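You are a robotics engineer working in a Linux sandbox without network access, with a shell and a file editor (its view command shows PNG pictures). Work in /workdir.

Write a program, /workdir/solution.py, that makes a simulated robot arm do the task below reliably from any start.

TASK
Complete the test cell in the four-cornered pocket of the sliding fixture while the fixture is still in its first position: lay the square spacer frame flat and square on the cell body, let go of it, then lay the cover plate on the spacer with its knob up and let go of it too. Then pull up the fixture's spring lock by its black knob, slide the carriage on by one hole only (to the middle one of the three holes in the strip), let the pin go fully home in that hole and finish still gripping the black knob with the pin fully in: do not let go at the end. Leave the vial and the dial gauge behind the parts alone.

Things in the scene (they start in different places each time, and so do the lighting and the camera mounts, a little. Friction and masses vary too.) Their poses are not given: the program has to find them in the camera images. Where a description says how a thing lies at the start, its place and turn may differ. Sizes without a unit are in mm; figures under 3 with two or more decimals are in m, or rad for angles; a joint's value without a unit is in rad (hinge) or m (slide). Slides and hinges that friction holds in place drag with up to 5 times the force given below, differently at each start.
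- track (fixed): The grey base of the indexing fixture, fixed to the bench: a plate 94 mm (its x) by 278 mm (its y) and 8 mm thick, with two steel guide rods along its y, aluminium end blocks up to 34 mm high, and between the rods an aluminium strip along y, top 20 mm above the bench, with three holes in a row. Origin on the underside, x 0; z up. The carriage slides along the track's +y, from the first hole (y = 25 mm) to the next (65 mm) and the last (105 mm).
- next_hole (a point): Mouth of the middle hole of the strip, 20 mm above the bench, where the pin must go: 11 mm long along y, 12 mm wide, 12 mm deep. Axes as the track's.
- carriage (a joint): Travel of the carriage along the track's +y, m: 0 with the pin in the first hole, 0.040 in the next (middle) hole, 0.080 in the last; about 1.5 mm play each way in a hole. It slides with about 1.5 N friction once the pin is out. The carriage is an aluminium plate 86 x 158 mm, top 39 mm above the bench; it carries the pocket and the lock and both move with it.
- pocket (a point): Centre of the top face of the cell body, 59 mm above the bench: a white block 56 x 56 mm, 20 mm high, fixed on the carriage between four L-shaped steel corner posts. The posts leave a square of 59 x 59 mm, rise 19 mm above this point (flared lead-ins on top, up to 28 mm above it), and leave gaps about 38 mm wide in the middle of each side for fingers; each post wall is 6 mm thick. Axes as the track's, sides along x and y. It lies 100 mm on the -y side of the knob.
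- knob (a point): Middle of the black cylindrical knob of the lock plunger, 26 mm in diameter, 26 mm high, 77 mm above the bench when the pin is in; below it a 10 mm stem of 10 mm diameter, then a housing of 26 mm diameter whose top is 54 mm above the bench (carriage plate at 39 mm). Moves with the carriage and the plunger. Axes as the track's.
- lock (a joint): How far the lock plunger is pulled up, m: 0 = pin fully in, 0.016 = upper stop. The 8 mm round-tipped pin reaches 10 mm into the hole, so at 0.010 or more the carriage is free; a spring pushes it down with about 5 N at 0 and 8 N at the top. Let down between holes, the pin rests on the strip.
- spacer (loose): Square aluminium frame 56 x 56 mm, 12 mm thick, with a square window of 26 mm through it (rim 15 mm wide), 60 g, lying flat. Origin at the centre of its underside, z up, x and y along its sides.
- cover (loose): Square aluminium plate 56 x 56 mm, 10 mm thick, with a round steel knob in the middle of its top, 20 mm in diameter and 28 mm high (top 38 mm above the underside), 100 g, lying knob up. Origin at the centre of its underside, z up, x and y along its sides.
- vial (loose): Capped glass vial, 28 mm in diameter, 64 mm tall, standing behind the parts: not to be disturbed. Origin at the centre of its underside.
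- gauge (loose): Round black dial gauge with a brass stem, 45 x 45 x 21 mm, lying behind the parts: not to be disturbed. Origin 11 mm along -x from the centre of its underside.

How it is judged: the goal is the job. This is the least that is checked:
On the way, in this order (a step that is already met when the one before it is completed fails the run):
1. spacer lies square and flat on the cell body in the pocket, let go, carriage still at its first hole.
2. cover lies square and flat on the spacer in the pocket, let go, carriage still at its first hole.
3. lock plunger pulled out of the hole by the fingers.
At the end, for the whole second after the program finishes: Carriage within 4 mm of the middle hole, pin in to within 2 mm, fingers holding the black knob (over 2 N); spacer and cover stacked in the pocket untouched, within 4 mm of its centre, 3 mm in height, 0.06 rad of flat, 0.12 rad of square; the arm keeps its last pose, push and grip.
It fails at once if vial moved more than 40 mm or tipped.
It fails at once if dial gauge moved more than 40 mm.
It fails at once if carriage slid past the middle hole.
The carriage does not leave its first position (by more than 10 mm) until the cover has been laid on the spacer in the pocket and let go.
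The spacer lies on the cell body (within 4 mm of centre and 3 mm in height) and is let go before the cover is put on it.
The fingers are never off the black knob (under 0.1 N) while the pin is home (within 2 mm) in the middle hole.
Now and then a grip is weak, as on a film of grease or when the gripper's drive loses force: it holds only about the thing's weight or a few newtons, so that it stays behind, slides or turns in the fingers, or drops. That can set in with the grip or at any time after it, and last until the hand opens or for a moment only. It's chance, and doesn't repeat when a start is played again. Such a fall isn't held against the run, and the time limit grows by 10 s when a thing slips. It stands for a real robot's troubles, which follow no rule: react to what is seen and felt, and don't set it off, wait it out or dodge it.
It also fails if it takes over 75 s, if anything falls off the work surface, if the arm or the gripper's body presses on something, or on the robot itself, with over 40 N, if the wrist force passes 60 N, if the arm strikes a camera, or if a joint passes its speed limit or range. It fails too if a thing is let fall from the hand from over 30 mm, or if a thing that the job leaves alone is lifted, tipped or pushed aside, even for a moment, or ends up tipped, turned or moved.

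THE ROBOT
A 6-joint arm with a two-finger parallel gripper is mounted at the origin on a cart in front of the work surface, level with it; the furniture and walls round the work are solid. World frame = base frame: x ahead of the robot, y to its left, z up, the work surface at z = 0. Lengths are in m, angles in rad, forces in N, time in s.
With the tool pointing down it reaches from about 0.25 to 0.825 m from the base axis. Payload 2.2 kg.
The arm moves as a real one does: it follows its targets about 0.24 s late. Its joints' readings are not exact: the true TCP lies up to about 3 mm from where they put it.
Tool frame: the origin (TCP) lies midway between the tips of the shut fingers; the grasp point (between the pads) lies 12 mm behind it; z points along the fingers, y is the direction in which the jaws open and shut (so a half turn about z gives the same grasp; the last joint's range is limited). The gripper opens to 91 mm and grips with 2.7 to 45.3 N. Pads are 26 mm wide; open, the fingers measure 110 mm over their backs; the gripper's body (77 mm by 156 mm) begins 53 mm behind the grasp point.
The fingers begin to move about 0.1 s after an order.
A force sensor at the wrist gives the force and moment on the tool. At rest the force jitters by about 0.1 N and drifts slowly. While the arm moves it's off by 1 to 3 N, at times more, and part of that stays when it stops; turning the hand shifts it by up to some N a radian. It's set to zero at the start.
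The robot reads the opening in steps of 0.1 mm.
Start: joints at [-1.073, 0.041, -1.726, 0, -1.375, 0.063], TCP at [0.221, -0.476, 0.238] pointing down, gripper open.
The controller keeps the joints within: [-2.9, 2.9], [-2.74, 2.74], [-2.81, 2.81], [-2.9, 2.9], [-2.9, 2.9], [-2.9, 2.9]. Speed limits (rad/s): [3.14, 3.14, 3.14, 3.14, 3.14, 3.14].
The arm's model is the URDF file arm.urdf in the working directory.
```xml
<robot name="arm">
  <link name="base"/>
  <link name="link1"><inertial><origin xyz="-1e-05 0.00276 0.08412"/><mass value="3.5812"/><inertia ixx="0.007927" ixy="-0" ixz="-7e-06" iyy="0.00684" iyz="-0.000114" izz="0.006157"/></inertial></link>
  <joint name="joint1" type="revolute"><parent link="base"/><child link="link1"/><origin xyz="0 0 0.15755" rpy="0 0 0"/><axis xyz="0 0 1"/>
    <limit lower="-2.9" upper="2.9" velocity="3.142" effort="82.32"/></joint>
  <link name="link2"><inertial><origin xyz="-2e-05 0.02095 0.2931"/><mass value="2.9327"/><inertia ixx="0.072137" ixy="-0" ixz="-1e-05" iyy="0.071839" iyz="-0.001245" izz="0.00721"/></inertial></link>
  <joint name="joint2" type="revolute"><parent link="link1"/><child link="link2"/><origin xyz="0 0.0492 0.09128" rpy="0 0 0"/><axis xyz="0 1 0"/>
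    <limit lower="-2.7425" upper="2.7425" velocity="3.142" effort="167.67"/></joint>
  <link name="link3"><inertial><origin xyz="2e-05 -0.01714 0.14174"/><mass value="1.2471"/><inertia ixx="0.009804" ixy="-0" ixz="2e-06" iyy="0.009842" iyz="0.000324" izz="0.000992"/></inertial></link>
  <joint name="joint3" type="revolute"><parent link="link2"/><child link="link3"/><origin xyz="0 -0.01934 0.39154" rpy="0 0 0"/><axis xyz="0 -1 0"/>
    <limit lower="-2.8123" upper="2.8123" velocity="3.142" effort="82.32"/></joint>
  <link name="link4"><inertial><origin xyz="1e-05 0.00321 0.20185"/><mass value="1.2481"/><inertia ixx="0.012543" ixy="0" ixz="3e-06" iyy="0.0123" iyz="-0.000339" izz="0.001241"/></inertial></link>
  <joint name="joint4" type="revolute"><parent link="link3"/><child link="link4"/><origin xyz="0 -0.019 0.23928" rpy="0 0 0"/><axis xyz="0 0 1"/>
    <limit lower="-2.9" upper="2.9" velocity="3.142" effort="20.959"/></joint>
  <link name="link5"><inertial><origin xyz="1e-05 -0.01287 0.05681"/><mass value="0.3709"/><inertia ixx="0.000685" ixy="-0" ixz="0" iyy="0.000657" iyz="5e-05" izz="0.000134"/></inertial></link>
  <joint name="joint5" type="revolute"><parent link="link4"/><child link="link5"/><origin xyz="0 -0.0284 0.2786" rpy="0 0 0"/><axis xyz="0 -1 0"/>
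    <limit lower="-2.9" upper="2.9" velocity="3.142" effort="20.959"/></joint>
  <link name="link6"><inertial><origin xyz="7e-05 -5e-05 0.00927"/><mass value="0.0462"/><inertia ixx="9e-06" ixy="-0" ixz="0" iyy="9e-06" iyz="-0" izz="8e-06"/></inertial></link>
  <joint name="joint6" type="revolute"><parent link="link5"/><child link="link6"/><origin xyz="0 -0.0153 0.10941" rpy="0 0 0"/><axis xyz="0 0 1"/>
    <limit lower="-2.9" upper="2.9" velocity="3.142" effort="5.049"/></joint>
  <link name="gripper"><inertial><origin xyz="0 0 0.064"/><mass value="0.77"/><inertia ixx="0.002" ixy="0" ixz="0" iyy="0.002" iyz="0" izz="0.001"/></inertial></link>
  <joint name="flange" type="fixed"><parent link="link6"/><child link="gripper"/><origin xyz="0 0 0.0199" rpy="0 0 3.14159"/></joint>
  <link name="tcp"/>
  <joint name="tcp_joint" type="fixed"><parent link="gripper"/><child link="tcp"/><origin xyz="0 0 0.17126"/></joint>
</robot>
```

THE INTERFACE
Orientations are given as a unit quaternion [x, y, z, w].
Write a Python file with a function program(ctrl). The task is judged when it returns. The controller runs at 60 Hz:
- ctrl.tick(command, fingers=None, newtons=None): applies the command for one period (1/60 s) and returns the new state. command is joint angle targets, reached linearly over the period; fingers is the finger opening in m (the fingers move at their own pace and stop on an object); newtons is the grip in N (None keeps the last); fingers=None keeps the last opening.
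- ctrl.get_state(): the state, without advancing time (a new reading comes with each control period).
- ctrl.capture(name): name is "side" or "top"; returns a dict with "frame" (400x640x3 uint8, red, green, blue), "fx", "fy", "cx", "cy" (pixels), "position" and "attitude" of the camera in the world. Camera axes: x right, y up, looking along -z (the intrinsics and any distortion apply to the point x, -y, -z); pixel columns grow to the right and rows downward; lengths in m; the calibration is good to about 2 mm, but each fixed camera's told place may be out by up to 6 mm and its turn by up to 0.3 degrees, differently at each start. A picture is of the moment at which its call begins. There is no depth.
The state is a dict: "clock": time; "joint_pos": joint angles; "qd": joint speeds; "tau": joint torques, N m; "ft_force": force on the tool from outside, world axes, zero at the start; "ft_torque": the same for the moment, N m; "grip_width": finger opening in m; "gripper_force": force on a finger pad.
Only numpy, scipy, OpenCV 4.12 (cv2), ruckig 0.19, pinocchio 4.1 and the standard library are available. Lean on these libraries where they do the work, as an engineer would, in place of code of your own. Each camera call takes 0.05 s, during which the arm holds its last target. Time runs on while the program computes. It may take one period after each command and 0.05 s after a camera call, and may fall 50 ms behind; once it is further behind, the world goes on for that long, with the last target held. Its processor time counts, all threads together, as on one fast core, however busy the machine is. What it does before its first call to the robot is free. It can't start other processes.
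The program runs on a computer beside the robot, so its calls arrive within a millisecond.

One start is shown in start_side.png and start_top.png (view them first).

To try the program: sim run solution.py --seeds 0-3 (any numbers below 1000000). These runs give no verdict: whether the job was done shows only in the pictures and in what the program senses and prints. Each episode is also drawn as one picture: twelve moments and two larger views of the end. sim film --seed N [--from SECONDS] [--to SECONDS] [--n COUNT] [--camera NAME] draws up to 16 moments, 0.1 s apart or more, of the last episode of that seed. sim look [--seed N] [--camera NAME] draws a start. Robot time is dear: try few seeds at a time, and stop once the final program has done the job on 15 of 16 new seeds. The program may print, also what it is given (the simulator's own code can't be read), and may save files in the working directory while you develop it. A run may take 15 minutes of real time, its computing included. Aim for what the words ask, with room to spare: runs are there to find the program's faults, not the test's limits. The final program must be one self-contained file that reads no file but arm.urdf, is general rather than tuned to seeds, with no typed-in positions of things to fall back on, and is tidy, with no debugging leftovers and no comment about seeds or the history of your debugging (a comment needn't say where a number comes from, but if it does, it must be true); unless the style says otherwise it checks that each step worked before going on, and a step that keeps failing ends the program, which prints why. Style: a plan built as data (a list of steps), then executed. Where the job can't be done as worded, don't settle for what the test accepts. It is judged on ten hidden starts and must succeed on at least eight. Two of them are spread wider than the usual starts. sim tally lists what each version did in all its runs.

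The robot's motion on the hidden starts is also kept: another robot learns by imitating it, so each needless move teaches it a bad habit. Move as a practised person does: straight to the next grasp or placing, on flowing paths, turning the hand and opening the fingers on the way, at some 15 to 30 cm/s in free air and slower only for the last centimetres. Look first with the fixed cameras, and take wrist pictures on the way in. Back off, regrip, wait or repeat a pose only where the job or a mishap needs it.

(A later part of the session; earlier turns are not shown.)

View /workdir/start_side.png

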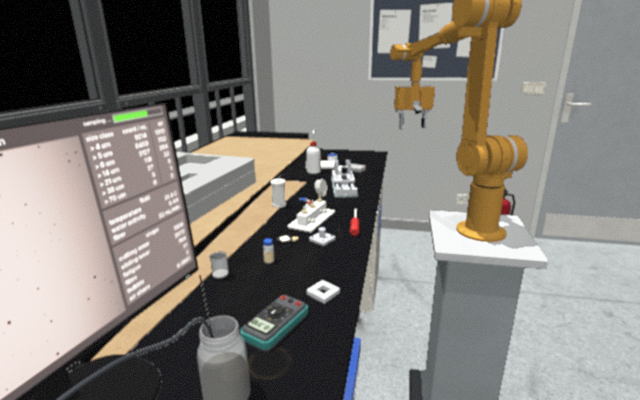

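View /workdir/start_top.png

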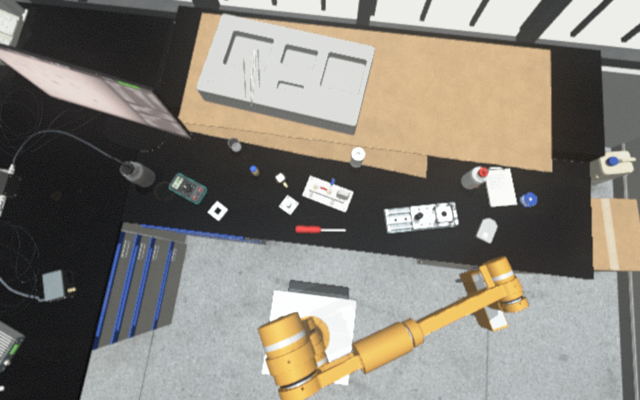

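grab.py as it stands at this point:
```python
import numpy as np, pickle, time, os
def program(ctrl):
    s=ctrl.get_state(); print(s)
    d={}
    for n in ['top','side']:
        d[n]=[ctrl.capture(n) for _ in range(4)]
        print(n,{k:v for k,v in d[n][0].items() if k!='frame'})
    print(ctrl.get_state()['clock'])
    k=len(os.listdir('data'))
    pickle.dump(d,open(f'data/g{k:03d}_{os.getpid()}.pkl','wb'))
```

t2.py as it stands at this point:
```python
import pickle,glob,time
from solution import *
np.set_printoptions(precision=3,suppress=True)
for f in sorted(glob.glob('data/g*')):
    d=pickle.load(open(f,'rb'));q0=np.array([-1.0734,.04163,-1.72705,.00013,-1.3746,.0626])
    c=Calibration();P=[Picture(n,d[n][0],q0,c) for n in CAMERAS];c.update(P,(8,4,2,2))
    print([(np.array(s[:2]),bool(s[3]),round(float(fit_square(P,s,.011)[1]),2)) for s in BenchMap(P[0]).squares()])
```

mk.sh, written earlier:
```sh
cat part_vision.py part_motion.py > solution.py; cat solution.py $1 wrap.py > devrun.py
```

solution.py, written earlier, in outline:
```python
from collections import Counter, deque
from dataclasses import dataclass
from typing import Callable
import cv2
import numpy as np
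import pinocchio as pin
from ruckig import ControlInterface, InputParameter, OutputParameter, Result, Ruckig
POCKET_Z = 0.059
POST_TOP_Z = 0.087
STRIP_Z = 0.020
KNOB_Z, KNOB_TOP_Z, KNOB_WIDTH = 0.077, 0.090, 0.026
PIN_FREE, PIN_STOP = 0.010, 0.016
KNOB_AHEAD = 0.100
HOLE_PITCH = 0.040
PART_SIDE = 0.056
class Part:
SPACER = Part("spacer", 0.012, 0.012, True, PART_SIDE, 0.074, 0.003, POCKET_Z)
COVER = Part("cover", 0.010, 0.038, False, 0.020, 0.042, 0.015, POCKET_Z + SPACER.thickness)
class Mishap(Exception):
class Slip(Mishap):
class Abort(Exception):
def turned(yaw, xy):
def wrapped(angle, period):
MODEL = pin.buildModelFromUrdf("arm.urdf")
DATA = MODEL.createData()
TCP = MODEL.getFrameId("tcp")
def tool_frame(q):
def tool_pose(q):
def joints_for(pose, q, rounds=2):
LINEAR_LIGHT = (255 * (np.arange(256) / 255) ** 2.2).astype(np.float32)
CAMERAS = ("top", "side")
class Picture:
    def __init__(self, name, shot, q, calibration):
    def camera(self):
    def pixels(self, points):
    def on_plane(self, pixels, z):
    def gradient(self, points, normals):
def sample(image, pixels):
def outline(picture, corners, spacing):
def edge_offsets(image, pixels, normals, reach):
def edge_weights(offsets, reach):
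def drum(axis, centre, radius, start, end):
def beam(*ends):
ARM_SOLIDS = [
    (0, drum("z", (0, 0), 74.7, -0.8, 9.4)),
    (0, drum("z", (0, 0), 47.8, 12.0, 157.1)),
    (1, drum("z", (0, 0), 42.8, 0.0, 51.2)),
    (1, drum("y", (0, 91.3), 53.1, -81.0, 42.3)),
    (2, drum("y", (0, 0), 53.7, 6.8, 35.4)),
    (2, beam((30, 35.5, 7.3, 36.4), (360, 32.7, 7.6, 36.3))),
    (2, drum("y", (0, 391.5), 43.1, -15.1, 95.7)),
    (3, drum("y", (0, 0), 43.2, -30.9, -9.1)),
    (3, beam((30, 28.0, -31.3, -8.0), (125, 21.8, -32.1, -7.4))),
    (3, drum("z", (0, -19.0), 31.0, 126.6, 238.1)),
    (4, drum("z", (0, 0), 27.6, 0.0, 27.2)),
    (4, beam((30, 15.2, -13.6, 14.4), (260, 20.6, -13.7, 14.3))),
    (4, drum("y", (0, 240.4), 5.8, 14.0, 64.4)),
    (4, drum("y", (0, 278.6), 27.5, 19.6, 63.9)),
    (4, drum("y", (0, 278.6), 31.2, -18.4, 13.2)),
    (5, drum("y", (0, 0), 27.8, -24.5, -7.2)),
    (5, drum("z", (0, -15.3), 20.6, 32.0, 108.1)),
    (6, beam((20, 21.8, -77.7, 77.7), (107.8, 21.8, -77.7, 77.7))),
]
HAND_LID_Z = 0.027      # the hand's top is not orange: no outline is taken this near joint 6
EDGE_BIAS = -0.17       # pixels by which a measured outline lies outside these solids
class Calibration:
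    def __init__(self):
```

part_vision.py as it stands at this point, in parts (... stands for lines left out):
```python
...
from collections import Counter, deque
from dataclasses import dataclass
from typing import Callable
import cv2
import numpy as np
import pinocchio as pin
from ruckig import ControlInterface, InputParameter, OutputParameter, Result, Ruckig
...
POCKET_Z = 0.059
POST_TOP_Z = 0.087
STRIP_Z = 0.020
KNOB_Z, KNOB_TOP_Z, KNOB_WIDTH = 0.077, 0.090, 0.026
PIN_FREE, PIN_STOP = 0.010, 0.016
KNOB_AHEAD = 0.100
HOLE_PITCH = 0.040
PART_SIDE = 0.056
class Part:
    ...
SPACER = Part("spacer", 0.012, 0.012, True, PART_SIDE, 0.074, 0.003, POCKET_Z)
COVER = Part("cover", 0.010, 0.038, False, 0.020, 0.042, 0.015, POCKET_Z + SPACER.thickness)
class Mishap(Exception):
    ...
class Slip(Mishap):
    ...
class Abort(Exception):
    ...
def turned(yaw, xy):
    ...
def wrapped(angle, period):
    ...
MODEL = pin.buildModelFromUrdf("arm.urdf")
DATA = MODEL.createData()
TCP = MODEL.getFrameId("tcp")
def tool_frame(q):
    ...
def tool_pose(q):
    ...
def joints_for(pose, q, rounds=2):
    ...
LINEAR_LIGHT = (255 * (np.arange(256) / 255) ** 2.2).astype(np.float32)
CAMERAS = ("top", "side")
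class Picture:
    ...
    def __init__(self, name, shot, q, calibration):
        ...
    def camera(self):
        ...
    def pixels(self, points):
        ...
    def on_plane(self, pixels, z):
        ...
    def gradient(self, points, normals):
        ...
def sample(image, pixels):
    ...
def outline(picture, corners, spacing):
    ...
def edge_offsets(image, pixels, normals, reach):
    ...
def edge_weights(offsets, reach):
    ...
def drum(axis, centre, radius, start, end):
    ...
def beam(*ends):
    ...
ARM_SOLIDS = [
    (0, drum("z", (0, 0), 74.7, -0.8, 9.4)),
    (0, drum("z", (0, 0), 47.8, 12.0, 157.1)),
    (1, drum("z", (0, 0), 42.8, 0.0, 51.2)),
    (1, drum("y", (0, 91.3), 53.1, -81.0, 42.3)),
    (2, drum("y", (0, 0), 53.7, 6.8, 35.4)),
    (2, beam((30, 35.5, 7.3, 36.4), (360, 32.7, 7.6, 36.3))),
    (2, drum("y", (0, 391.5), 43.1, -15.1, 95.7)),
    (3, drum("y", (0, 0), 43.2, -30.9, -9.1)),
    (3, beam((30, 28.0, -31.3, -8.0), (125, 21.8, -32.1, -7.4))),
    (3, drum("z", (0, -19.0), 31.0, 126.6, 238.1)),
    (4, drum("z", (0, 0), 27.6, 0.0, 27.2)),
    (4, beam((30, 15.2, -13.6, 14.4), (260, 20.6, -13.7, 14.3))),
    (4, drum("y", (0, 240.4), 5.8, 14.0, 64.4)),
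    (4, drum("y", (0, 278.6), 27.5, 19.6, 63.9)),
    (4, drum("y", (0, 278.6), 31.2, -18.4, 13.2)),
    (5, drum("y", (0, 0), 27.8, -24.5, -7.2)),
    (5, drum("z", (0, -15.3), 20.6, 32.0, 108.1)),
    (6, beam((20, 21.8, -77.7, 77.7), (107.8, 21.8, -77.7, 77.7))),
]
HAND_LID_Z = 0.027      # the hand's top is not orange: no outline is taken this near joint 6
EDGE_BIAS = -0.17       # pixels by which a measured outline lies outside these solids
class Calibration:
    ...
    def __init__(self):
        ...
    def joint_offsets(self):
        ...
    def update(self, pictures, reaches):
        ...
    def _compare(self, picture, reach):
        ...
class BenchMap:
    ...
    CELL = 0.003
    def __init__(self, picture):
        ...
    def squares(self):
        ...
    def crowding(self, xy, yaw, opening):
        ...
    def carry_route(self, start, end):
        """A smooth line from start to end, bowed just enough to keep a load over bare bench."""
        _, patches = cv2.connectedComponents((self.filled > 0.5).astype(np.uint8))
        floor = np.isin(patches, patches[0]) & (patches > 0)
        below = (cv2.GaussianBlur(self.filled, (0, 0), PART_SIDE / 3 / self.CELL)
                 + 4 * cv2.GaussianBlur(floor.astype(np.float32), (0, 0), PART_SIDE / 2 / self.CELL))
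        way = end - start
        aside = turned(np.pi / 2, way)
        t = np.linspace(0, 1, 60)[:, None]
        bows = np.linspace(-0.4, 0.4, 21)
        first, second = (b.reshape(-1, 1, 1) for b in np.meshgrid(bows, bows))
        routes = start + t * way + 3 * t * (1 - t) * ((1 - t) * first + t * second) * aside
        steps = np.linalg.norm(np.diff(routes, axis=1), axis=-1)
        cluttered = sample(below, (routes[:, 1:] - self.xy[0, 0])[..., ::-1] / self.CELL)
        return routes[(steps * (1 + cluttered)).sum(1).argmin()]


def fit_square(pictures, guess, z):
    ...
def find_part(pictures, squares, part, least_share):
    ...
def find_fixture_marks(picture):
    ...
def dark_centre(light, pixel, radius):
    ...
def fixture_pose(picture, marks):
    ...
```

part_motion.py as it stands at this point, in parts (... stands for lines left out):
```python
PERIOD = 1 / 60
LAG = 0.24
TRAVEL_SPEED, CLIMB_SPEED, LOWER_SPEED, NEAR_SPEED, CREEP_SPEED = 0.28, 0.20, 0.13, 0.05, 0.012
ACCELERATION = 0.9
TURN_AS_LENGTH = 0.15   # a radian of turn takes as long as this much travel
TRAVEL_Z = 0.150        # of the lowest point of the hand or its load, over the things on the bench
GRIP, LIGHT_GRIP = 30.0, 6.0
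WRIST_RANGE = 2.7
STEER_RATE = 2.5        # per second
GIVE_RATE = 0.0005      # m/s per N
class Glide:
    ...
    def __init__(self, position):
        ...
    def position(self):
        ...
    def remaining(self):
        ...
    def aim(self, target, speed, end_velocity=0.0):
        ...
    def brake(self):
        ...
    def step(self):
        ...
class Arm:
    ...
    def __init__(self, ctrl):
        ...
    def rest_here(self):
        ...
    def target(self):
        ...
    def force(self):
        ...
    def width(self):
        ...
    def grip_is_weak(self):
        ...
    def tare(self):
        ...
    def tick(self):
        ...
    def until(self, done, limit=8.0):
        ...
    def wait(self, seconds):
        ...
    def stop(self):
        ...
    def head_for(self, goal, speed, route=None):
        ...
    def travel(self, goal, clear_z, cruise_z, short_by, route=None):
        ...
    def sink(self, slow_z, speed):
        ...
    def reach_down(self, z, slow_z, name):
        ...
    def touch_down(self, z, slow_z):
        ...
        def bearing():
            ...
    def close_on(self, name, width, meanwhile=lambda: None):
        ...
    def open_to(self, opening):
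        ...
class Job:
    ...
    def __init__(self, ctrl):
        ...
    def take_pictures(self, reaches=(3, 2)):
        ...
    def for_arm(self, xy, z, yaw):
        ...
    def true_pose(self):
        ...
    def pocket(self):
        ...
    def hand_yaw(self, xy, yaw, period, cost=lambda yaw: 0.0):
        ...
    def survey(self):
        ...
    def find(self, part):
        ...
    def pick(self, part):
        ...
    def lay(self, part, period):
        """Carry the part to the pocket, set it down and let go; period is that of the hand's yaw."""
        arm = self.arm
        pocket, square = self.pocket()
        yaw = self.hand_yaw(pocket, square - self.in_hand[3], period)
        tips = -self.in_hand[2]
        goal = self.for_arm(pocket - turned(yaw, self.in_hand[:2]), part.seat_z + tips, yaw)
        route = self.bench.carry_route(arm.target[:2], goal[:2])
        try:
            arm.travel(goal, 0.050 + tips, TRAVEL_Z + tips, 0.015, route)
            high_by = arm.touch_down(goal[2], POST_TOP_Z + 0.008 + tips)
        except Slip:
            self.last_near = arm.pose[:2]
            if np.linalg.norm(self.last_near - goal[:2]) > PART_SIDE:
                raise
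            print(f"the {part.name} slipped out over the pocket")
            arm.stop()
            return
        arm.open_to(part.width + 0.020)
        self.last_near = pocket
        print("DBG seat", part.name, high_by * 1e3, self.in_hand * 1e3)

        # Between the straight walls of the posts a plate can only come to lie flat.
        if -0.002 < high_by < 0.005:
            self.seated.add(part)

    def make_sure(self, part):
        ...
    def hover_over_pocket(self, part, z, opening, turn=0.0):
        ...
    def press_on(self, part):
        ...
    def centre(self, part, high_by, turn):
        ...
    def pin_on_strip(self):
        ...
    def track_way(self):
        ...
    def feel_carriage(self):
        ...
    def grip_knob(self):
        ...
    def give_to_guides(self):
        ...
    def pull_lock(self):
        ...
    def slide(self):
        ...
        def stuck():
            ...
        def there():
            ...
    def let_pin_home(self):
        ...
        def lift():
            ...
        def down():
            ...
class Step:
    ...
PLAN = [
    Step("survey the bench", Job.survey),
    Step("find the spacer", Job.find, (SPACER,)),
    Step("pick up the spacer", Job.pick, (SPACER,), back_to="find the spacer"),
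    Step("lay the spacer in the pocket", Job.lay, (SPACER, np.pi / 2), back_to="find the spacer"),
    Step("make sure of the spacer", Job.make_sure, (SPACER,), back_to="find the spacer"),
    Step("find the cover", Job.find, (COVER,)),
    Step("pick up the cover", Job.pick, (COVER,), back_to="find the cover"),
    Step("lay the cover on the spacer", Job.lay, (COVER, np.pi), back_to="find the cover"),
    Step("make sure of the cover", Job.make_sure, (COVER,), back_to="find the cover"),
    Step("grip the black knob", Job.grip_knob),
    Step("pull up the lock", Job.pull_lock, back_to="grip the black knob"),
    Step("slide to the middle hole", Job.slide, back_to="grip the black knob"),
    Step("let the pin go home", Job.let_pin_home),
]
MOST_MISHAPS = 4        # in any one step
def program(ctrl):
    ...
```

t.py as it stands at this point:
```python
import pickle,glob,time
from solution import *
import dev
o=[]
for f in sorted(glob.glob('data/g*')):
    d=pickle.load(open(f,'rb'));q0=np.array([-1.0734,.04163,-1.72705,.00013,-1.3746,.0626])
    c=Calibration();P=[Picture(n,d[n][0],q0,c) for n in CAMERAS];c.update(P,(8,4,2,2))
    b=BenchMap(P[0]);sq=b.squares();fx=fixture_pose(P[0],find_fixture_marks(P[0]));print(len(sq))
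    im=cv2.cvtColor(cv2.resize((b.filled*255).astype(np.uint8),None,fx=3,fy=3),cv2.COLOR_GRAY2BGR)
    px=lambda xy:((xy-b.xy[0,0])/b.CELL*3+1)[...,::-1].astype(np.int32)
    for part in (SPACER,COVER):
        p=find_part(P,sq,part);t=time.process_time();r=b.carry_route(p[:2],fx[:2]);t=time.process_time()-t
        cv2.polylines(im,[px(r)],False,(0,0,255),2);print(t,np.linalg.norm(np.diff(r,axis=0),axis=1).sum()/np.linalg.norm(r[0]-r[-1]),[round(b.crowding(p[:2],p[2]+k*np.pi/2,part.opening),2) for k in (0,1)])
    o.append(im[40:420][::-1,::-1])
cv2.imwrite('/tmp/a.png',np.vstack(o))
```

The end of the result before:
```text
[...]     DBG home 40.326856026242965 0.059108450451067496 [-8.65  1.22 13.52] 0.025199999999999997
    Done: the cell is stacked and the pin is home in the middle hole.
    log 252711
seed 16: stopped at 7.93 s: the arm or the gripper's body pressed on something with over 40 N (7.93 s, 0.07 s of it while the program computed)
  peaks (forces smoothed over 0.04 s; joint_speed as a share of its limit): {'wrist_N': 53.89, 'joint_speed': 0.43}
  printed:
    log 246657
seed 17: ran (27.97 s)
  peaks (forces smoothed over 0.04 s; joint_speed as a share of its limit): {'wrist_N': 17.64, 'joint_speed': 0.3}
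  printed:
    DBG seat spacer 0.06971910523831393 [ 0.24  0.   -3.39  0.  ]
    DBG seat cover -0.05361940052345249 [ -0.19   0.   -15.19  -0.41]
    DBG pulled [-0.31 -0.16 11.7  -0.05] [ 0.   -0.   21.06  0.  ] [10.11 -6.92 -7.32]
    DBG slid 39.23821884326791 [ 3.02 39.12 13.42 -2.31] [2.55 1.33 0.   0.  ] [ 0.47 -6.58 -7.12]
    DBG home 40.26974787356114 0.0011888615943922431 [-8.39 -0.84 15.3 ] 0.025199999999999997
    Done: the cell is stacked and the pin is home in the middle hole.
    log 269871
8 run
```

```bash
cd /workdir; python3 plot.py 246657 5.6 8 10; python3 plot.py 246657 7.7 8 2; sim film --seed 16 --from 7.0 --to 7.93 --n 6 --camera side; ls -t pics | head -12
```

```text
5.60 [ 422.8  414.7   24.4 -557.5] [ 422.8  414.8    2.4 -557.4] [ 1.8  0.5  0.9] [-0.2 -6.6 -0.2] 55.7 30.0
5.77 [ 422.8  414.7   57.4 -557.5] [ 420.2  411.9   13.1 -557.4] [ 0.8  0.1 -0.5] [  3.2 -10.    0.7] 55.7 30.0
5.93 [ 416.7  411.    90.7 -560.2] [ 420.1  411.7   42.  -557.4] [ 1.   0.  -1.4] [ 2.8 -9.1 -0. ] 55.9 10.6
6.10 [ 390.7  394.9  124.  -571.8] [ 416.9  410.5   75.7 -560.7] [ 1.9  0.6 -1.7] [  1.  -10.9  -0.5] 55.9 10.5
6.27 [ 352.7  369.3  148.9 -589.4] [ 400.9  402.4  113.4 -569.9] [ 1.5  2.1  0.3] [  4.8 -12.6  -1.3] 55.9 10.5
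6.43 [ 315.4  341.2  153.1 -607.2] [ 368.2  381.2  141.2 -584.3] [ 3.7 -1.1  0.1] [ 1.7 -9.1 -0.8] 55.9 10.5
6.60 [ 279.7  311.1  153.1 -625. ] [ 331.6  354.8  153.3 -600.9] [ 1.4 -2.  -1.2] [ 1.4 -7.4  0.8] 55.9 10.5
6.77 [ 246.2  278.7  153.1 -642.8] [ 295.3  325.2  156.3 -618.4] [ 2.2 -1.3 -2. ] [ 3.2 -6.   0.3] 55.9 10.5
6.93 [ 215.1  243.8  153.1 -660.6] [ 260.8  293.4  157.2 -636. ] [ 0.6 -1.5  0.1] [ 2.  -6.5 -0.5] 55.9 10.5
7.10 [ 187.   206.6  153.1 -678.4] [ 228.7  259.   157.6 -653.6] [ 1.8  1.1 -1.8] [ 1.6 -7.  -0.3] 55.9 10.5
7.27 [ 162.3  167.   153.1 -696.2] [ 199.3  222.2  157.9 -671.1] [ 0.5 -0.2 -1.5] [ 2.  -5.3 -0.8] 55.9 10.5
7.43 [ 141.4  125.3  153.1 -714. ] [ 172.5  183.5  158.2 -684.3] [ 1.3 -0.4 -0.8] [ 1.6 -4.8 -0.1] 55.9 10.5
7.60 [ 124.5   81.9  153.1 -731.8] [ 150.3  142.1  158.3 -702.4] [ 0.1 -1.   0.3] [-0.2 -5.5  0.4] 55.9 10.5
7.77 [ 111.6   37.   153.1 -749.6] [ 132.8   98.6  158.  -717.5] [ 2.4 -1.1 -2.5] [ 0.4 -6.4 -1.7] 55.9 10.5
7.70 [ 116.2   55.1  153.1 -742.4] [ 139.2  116.2  158.2 -711.6] [ 3.3 -0.7 -2.4] [ 2.1 -4.4 -0.7] 55.9 10.5
7.73 [ 113.9   46.1  153.1 -746. ] [ 135.9  107.4  158.1 -714.6] [ 3.  -1.5 -1.8] [ 1.9 -4.2 -0.1] 55.9 10.5
7.77 [ 111.6   37.   153.1 -749.6] [ 132.8   98.6  158.  -717.5] [ 2.4 -1.1 -2.5] [ 0.4 -6.4 -1.7] 55.9 10.5
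7.80 [ 109.6   27.9  153.1 -753.1] [ 129.9   89.7  157.9 -720.3] [-0.6  0.  -1.5] [ 2.6 -5.1 -0.8] 55.9 10.5
7.83 [ 107.7   18.8  153.1 -756.7] [ 127.2   80.8  157.8 -723.1] [-0.   0.2 -1.9] [ 0.4 -5.   0.2] 55.9 10.5
7.87 [ 105.9    9.6  153.1 -760.2] [ 124.7   71.8  157.7 -725.8] [ 1.2 -1.3 -0.5] [ 2.2 -4.9 -0.2] 55.9 10.5
7.90 [ 104.3    0.4  153.1 -763.8] [ 122.5   62.8  157.5 -728.4] [ 1.1  0.8 -1.9] [ 2.1 -6.7 -0.3] 55.9 10.5
picture: /workdir/pics/part_0_16.png
part_0_16.png
film_33_17.png
film_33_16.png
film_33_15.png
film_33_14.png
film_33_13.png
film_33_12.png
film_33_11.png
film_33_10.png
film_25_3.png
film_25_2.png
film_25_1.png
```

```bash
cd /workdir; python3 - <<'E'
s=open('part_vision.py').read()
def rep(a,b):
    global s
    assert s.count(a)==1,a
    s=s.replace(a,b)
rep('''        aside = turned(np.pi / 2, way)
''','''        aside = turned(np.pi / 2, way) / np.linalg.norm(way)
''')
rep("bows = np.linspace(-0.4, 0.4, 21)","bows = np.linspace(-1, 1, 21) * min(0.22, 0.4 * np.linalg.norm(way))")
rep('''        return routes[(steps * (1 + cluttered)).sum(1).argmin()]
''','''        off_map = ((routes < self.xy[1, 1]) | (routes > self.xy[-2, -2])).any((1, 2))
        return routes[((steps * (1 + cluttered)).sum(1) + 10 * off_map).argmin()]
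''')
open('part_vision.py','w').write(s)
s=open('part_motion.py').read()
rep("if -0.002 < high_by < 0.005:","if high_by < 0.005:")
open('part_motion.py','w').write(s)
E
sh mk.sh; mkdir -p starts; cat > grab.py <<'E'
import pickle
def program(ctrl):
    q=ctrl.get_state()['joint_pos'];d={n:ctrl.capture(n) for n in ['top','side']}
    pickle.dump((q,d),open('starts/s%d.pkl'%int(d['top']['position'][0]*1e7),'wb'))
E
sim run grab.py --seeds 100-139 | tail -1; cat > t.py <<'E'
import pickle,glob,time
from solution import *
np.set_printoptions(precision=1,suppress=True,linewidth=170)
o=[];S=[pickle.load(open(f,'rb')) for f in sorted(glob.glob('starts/*'))]
for f in sorted(glob.glob('data/run*')):
    p=pickle.load(open(f,'rb'))[1];S.append((p[0]['s']['joint_pos'],{x['name']:x['cam'] for x in p[:2]}))
for q0,d in S:
    c=Calibration();P=[Picture(n,d[n],q0,c) for n in CAMERAS];c.update(P,(8,4,2,2))
    off=np.concatenate([c._compare(p,2)[1] for p in P])
    b=BenchMap(P[0]);sq=b.squares();m=find_fixture_marks(P[0]);fx=fixture_pose(P[0],m)
    im=cv2.cvtColor((b.filled*255).astype(np.uint8),cv2.COLOR_GRAY2BGR)
    px=lambda xy:((xy-b.xy[0,0])/b.CELL+.5)[...,::-1].astype(np.int32);out=[]
    for part in (SPACER,COVER):
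        p=find_part(P,sq,part,.8);r=b.carry_route(p[:2],fx[:2])
        cv2.polylines(im,[px(r)],False,(0,0,255),1);cr=[b.crowding(p[:2],p[2]+k*np.pi/2,part.opening) for k in (0,1)]
        y=p[2]+np.argmin(cr)*np.pi/2;cv2.line(im,tuple(px(p[:2]+turned(y,(0,part.opening/2+.01)))),tuple(px(p[:2]-turned(y,(0,part.opening/2+.01)))),(0,200,0),2)
        out+=[100*fit_square(P,p,part.thickness)[1],min(cr),100*(np.linalg.norm(np.diff(r,axis=0),axis=1).sum()/np.linalg.norm(r[0]-r[-1])-1)]
    dy=(fit_square(P[:1],p,.01)[0][2]-fit_square(P[1:],p,.01)[0][2])*57.3
    print(len(off),'%.2f'%np.median(abs(off)),fx*[1e3,1e3,57.3],turned(-fx[2],P[0].on_plane(m[1:],.02)-fx[:2]).ravel()*1e3,np.array(out),'%.1f'%dy)
    o.append(im[15:140,30:450][::-1,::-1])
o=o[:len(o)//4*4]
cv2.imwrite('/tmp/a.png',np.vstack([np.hstack(o[i:i+4]) for i in range(0,len(o),4)]))
E
python3 t.py
```

View /tmp/a.png

```text
40 run
622 0.16 [ 488.5 -433.1    2.9] [  0.  141.1  -0.  180.8] [100.    0.    5.6 100.    1.2   6.7] -0.2
500 0.21 [ 525.2 -375.5   -1.6] [  1.8 141.9  -1.8 180.2] [100.    0.    4.9 100.    0.    2.4] 0.3
546 0.18 [ 468.1 -338.7  -15.5] [ -0.1 139.1   0.1 179.2] [100.    0.    3.7 100.    0.1   2.5] -0.2
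607 0.18 [ 543.3 -387.5  -11.7] [  0.2 141.   -0.2 181.4] [100.    0.    3.7 100.    0.    2.8] 1.4
674 0.14 [ 504.4 -466.3  -12.8] [ -0.  140.4   0.  180.3] [100.    0.    2.7 100.    1.    5.6] -0.8
501 0.17 [ 559.6 -412.8    4.4] [  0.  139.1  -0.  178.8] [100.    0.1   4.8 100.    0.4   2.7] 0.7
416 0.16 [ 471.4 -459.3  -10. ] [ -0.1 139.7   0.1 179.8] [100.    0.5   4.2 100.    0.    2.9] 0.5
669 0.15 [ 557.2 -347.2    0.4] [ -0.2 138.9   0.2 178.2] [100.    0.    5.3 100.    0.5   3.3] 0.9
579 0.17 [ 500.5 -342.2    8.1] [ -0.1 139.6   0.1 179.6] [100.    0.   12.  100.    1.    8.5] -1.7
621 0.18 [ 579.6 -380.9   16.9] [  0.1 141.2  -0.1 181.2] [100.    0.    6.7 100.    0.    7.1] 0.6
566 0.15 [ 549.1 -369.    -4.9] [ -0.2 139.4   0.2 179.6] [100.    0.    3.7 100.    0.9   4. ] 0.7
477 0.16 [ 435.6 -343.3   -5.6] [  0.  140.5  -0.  180.3] [100.    0.    4.6 100.    0.1   2.9] 0.5
680 0.14 [ 474.8 -366.9  -16.4] [ -0.1 140.7   0.1 180.9] [100.    0.    2.3 100.    0.    2.8] 0.0
517 0.15 [ 535.4 -367.8  -12.2] [  0.  141.2  -0.  181.1] [100.    0.    5.2 100.    0.    1.5] 0.2
431 0.21 [ 535.4 -382.3    3.3] [  0.2 140.2  -0.2 180.7] [100.    0.    4.8 100.    0.5   5.4] -0.1
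665 0.15 [ 521.3 -470.8  -10.4] [  0.  140.2  -0.  180.3] [100.    1.7   5.4 100.    0.1   2.4] -2.0
420 0.20 [ 563.1 -439.1   11.2] [ -0.1 140.5   0.1 180.6] [100.    0.1   5.7 100.    0.3   6.3] 0.0
588 0.18 [ 579.5 -407.8    7.1] [ -0.2 139.4   0.2 179.6] [100.    1.7   5.7 100.    1.1   4. ] 0.5
449 0.38 [ 478.2 -462.8   12.6] [ -0.1 141.3   0.1 181.5] [100.    0.    4.  100.    1.1   1.8] 0.6
466 0.26 [ 566.1 -400.5    0.2] [ -0.2 140.2   0.2 179.9] [100.    0.    4.3 100.    0.    5.2] 0.3
422 0.23 [ 572.  -352.6   -3. ] [ -0.1 138.8   0.1 178.6] [100.    0.    8.2 100.    0.    2.5] -0.1
535 0.17 [ 587.9 -394.5    8.5] [ -0.3 140.5   0.3 180.3] [100.    0.    7.5 100.    0.    3.9] -0.9
433 0.17 [ 470.6 -337.2   15.1] [  0.1 139.1  -0.1 179.1] [100.    0.3   1.8 100.    0.    4.3] -0.5
471 0.17 [ 404.1 -435.7   -3.3] [  0.2 136.6  -0.2 180.2] [100.    0.    4.9 100.    0.    5.2] 0.2
585 0.15 [ 490.2 -438.5   13.6] [ -0.  140.    0.  179.9] [100.    0.1   4.7 100.    0.5   2.3] -0.5
515 0.33 [ 488.8 -422.    -4.3] [  0.1 139.5  -0.1 179.4] [100.    0.    3.3 100.    0.1   5.2] -0.0
450 0.20 [ 549.  -369.9   -9.6] [  0.  139.   -0.  179.8] [100.    0.    4.3 100.    0.2   2.6] -0.6
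644 0.16 [ 556.3 -409.6    2.4] [  0.9 138.8  -0.9 179. ] [100.    0.    3.6 100.    0.5   5.4] 1.7
505 0.18 [ 446.5 -387.5   13.6] [ -0.4 141.6   0.4 181.8] [100.    0.3   3.3 100.    0.    6.9] -1.2
464 0.17 [ 529.6 -401.2    5.3] [  0.1 140.8  -0.1 180.6] [100.    0.    5.3 100.    0.    3.9] 0.3
594 0.16 [ 508.2 -412.4   15.6] [ -0.1 139.8   0.1 179.8] [100.    0.    6.6 100.    0.    2.9] -0.7
649 0.13 [ 539.6 -386.9   14.2] [ -0.2 140.    0.2 179.8] [100.    3.1   7.2 100.    0.    8.1] 0.2
406 0.19 [ 520.7 -439.2  -10.9] [  0.  141.   -0.  180.9] [100.    0.    1.1 100.    0.    3.4] -0.3
461 0.16 [ 553.7 -441.1    9.7] [  0.1 141.1  -0.1 181.1] [100.    0.    6.1 100.    0.    4.2] -0.8
600 0.15 [ 469.6 -389.8   16.6] [ -0.1 139.4   0.1 179.4] [100.    0.    4.1 100.    0.1   5.5] -1.2
640 0.16 [ 418.6 -445.3   -7. ] [  0.1 141.6  -0.1 181.1] [100.    0.    5.8 100.    0.2   6.7] -1.8
679 0.16 [ 502.7 -372.5    5.6] [ -0.4 140.    0.4 179.4] [100.    0.    6.5  97.1   1.9   6.5] 0.3
585 0.16 [ 558.7 -423.    -4.6] [  0.2 139.9  -0.2 181.1] [100.    0.    4.6  98.5   0.2   6.5] 1.4
523 0.25 [ 436.7 -472.9    3.9] [ -0.2 140.6   0.2 180.8] [100.    0.    3.9 100.    0.    5.7] 0.5
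437 0.15 [ 424.6 -323.9  -14.6] [  0.2 139.7  -0.2 179.8] [100.    0.    0.8 100.    0.1   3.3] -0.5
471 0.17 [ 232.6 -764.2   29.2] [ -0.4 147.3   0.4 169.5] [100.    0.1   3.3 100.    1.7   6.8] 1.0
495 0.17 [ 528.9 -391.8   12.7] [  0.1 139.3  -0.1 178.9] [100.    0.    5.8 100.    0.    8.9] -0.3
668 0.14 [ 427.5 -444.7  -16. ] [ -0.  140.3   0.  180.4] [100.    0.    3.  100.    0.    1.3] -0.3
459 0.20 [ 454.5 -413.7  -15.6] [  0.1 138.9  -0.1 178.9] [100.    0.1   2.7 100.    0.    3.7] -1.0
600 0.19 [ 431.6 -325.8  -11. ] [ -0.  138.7   0.  178.6] [100.    0.    2.1 100.    0.    4.1] -0.6
636 0.15 [ 481.3 -442.   -13.9] [ -0.  139.9   0.  180. ] [100.    0.    2.5  98.4   0.1   3.3] -0.3
679 0.16 [ 525.3 -362.3  -11.9] [  0.  138.9  -0.  178.9] [100.    0.1   2.8 100.    0.1   2.5] -0.5
547 0.16 [ 477.2 -346.7   -4.4] [  0.  139.9  -0.  180.2] [100.    0.2   5.5 100.    0.5   5.5] -0.6
629 0.16 [ 542.7 -344.8   15.4] [ -0.1 140.6   0.1 180.4] [100.    1.    5.4 100.    0.    9.9] 0.8
659 0.16 [ 477.4 -462.8  -16.5] [ -0.2 140.9   0.2 180.8] [100.    0.    1.5 100.    0.    2.9] -0.0
716 0.14 [ 526.8 -390.3   -8.2] [  0.1 139.5  -0.1 179.3] [100.    0.    4.3 100.    0.1   2. ] 1.0
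433 0.16 [ 557.1 -397.     2.9] [ -0.3 139.    0.3 179. ] [100.    3.6   2.8 100.    0.    6.2] 1.3
```

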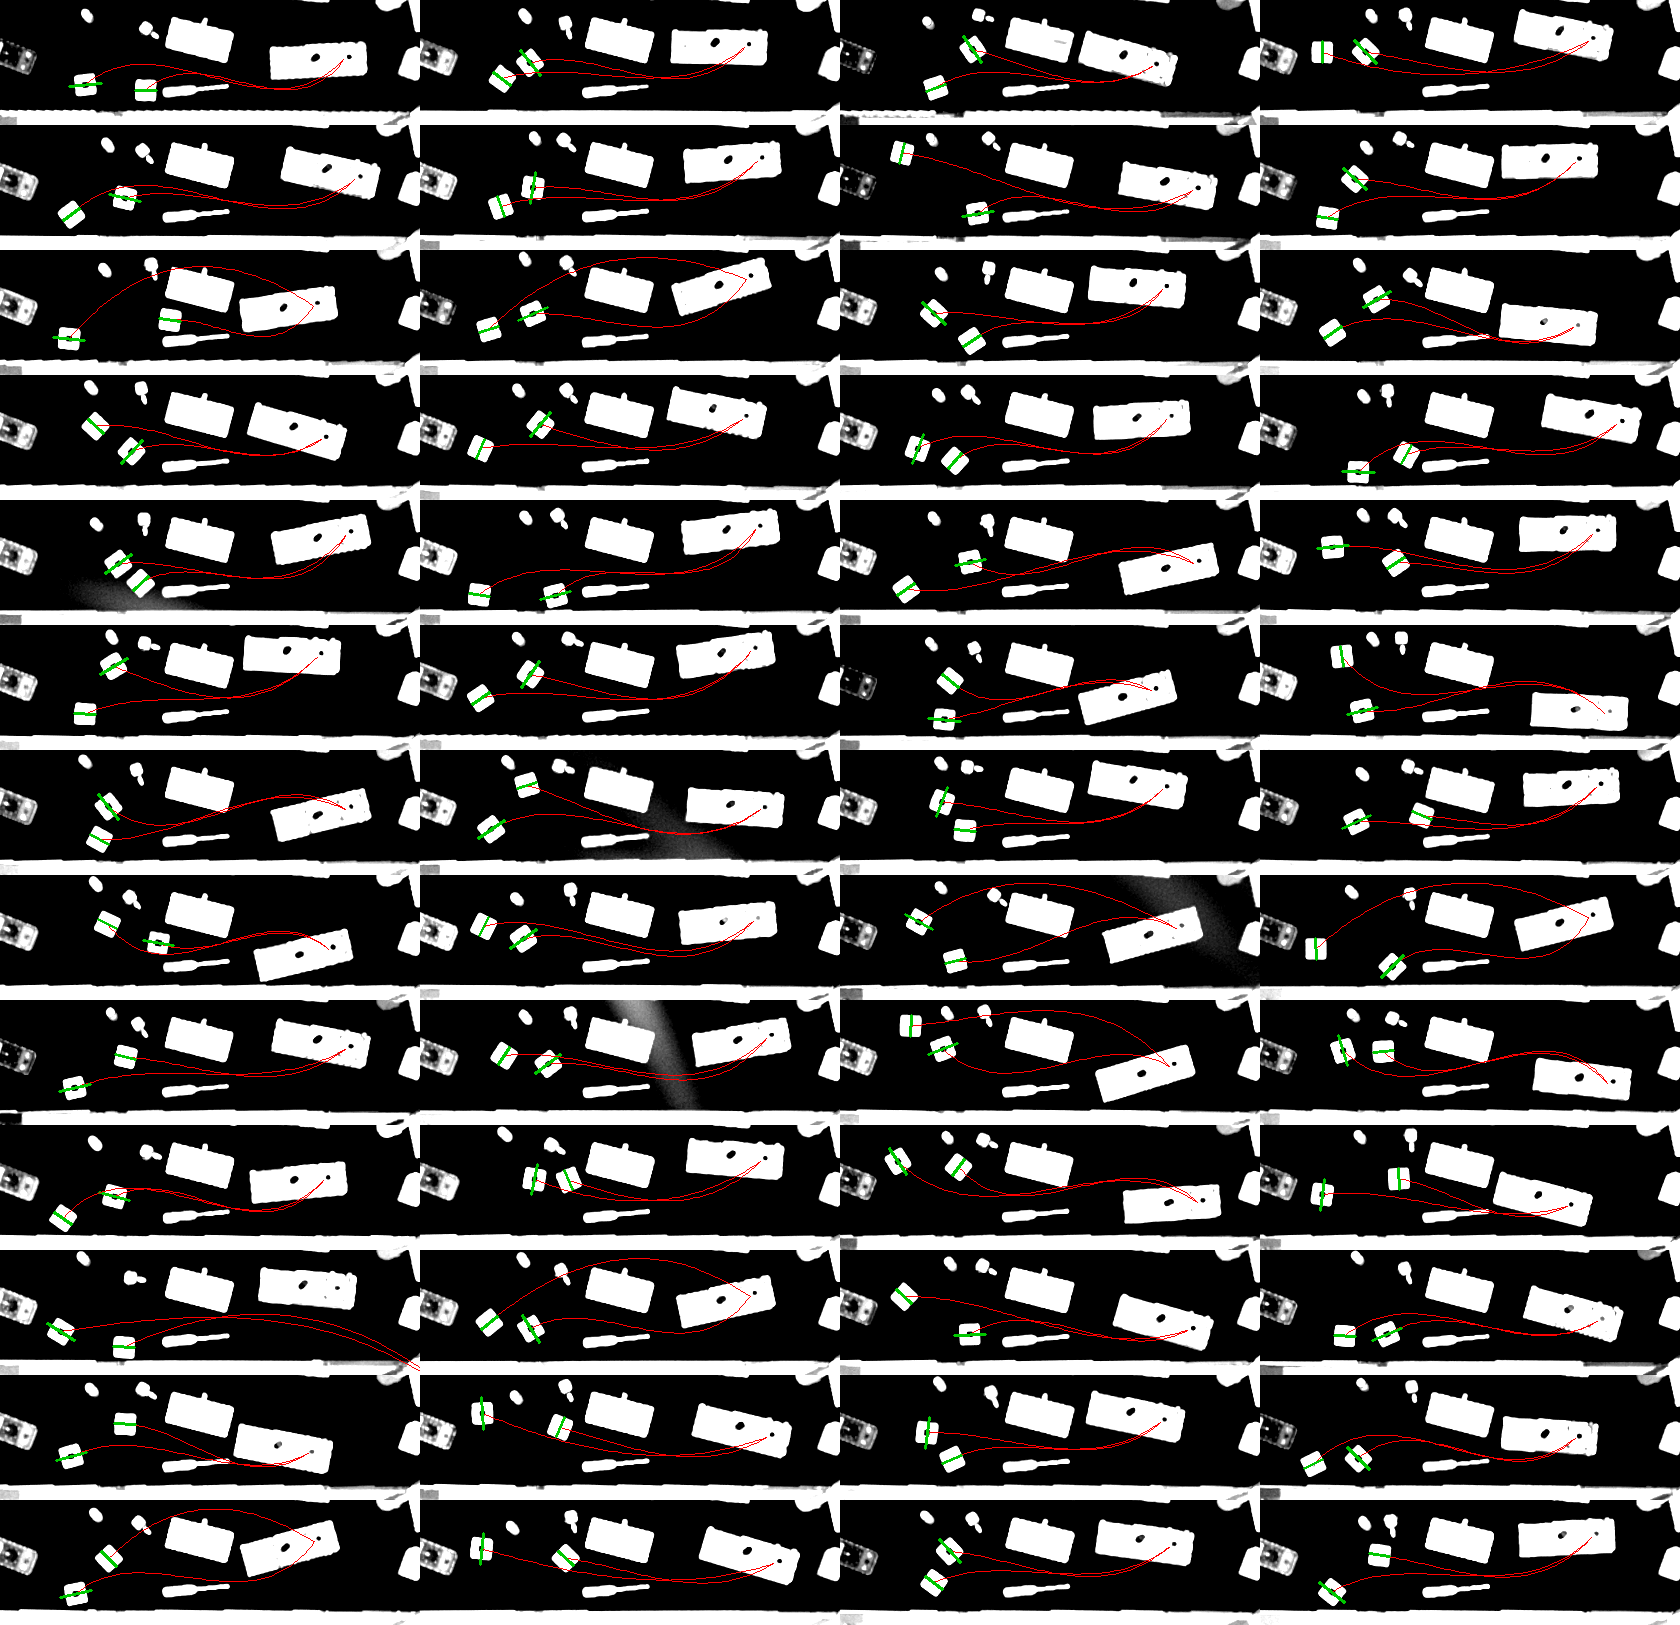

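```bash
cd /workdir; cat > t2.py <<'E'
import pickle,glob,time,dev
from solution import *
S=[pickle.load(open(f,'rb')) for f in sorted(glob.glob('starts/*'))]
for f in sorted(glob.glob('data/run*')):
    p=pickle.load(open(f,'rb'))[1];S.append((p[0]['s']['joint_pos'],{x['name']:x['cam'] for x in p[:2]}))
o=[]
for i in [40,1,23,27,29,30,44,51]:
    q0,d=S[i];c=Calibration();P=Picture('top',d['top'],q0,c)
    u,v=P.pixels(np.array([.49,-.33,.03])).astype(int)
    o.append(cv2.resize(P.frame[v-32:v+32,u-55:u+55],None,fx=7,fy=7,interpolation=cv2.INTER_CUBIC))
dev.save('/tmp/a.png',np.vstack([np.hstack(o[i:i+2]) for i in range(0,8,2)]))
E
python3 t2.py
```

View /tmp/a.png

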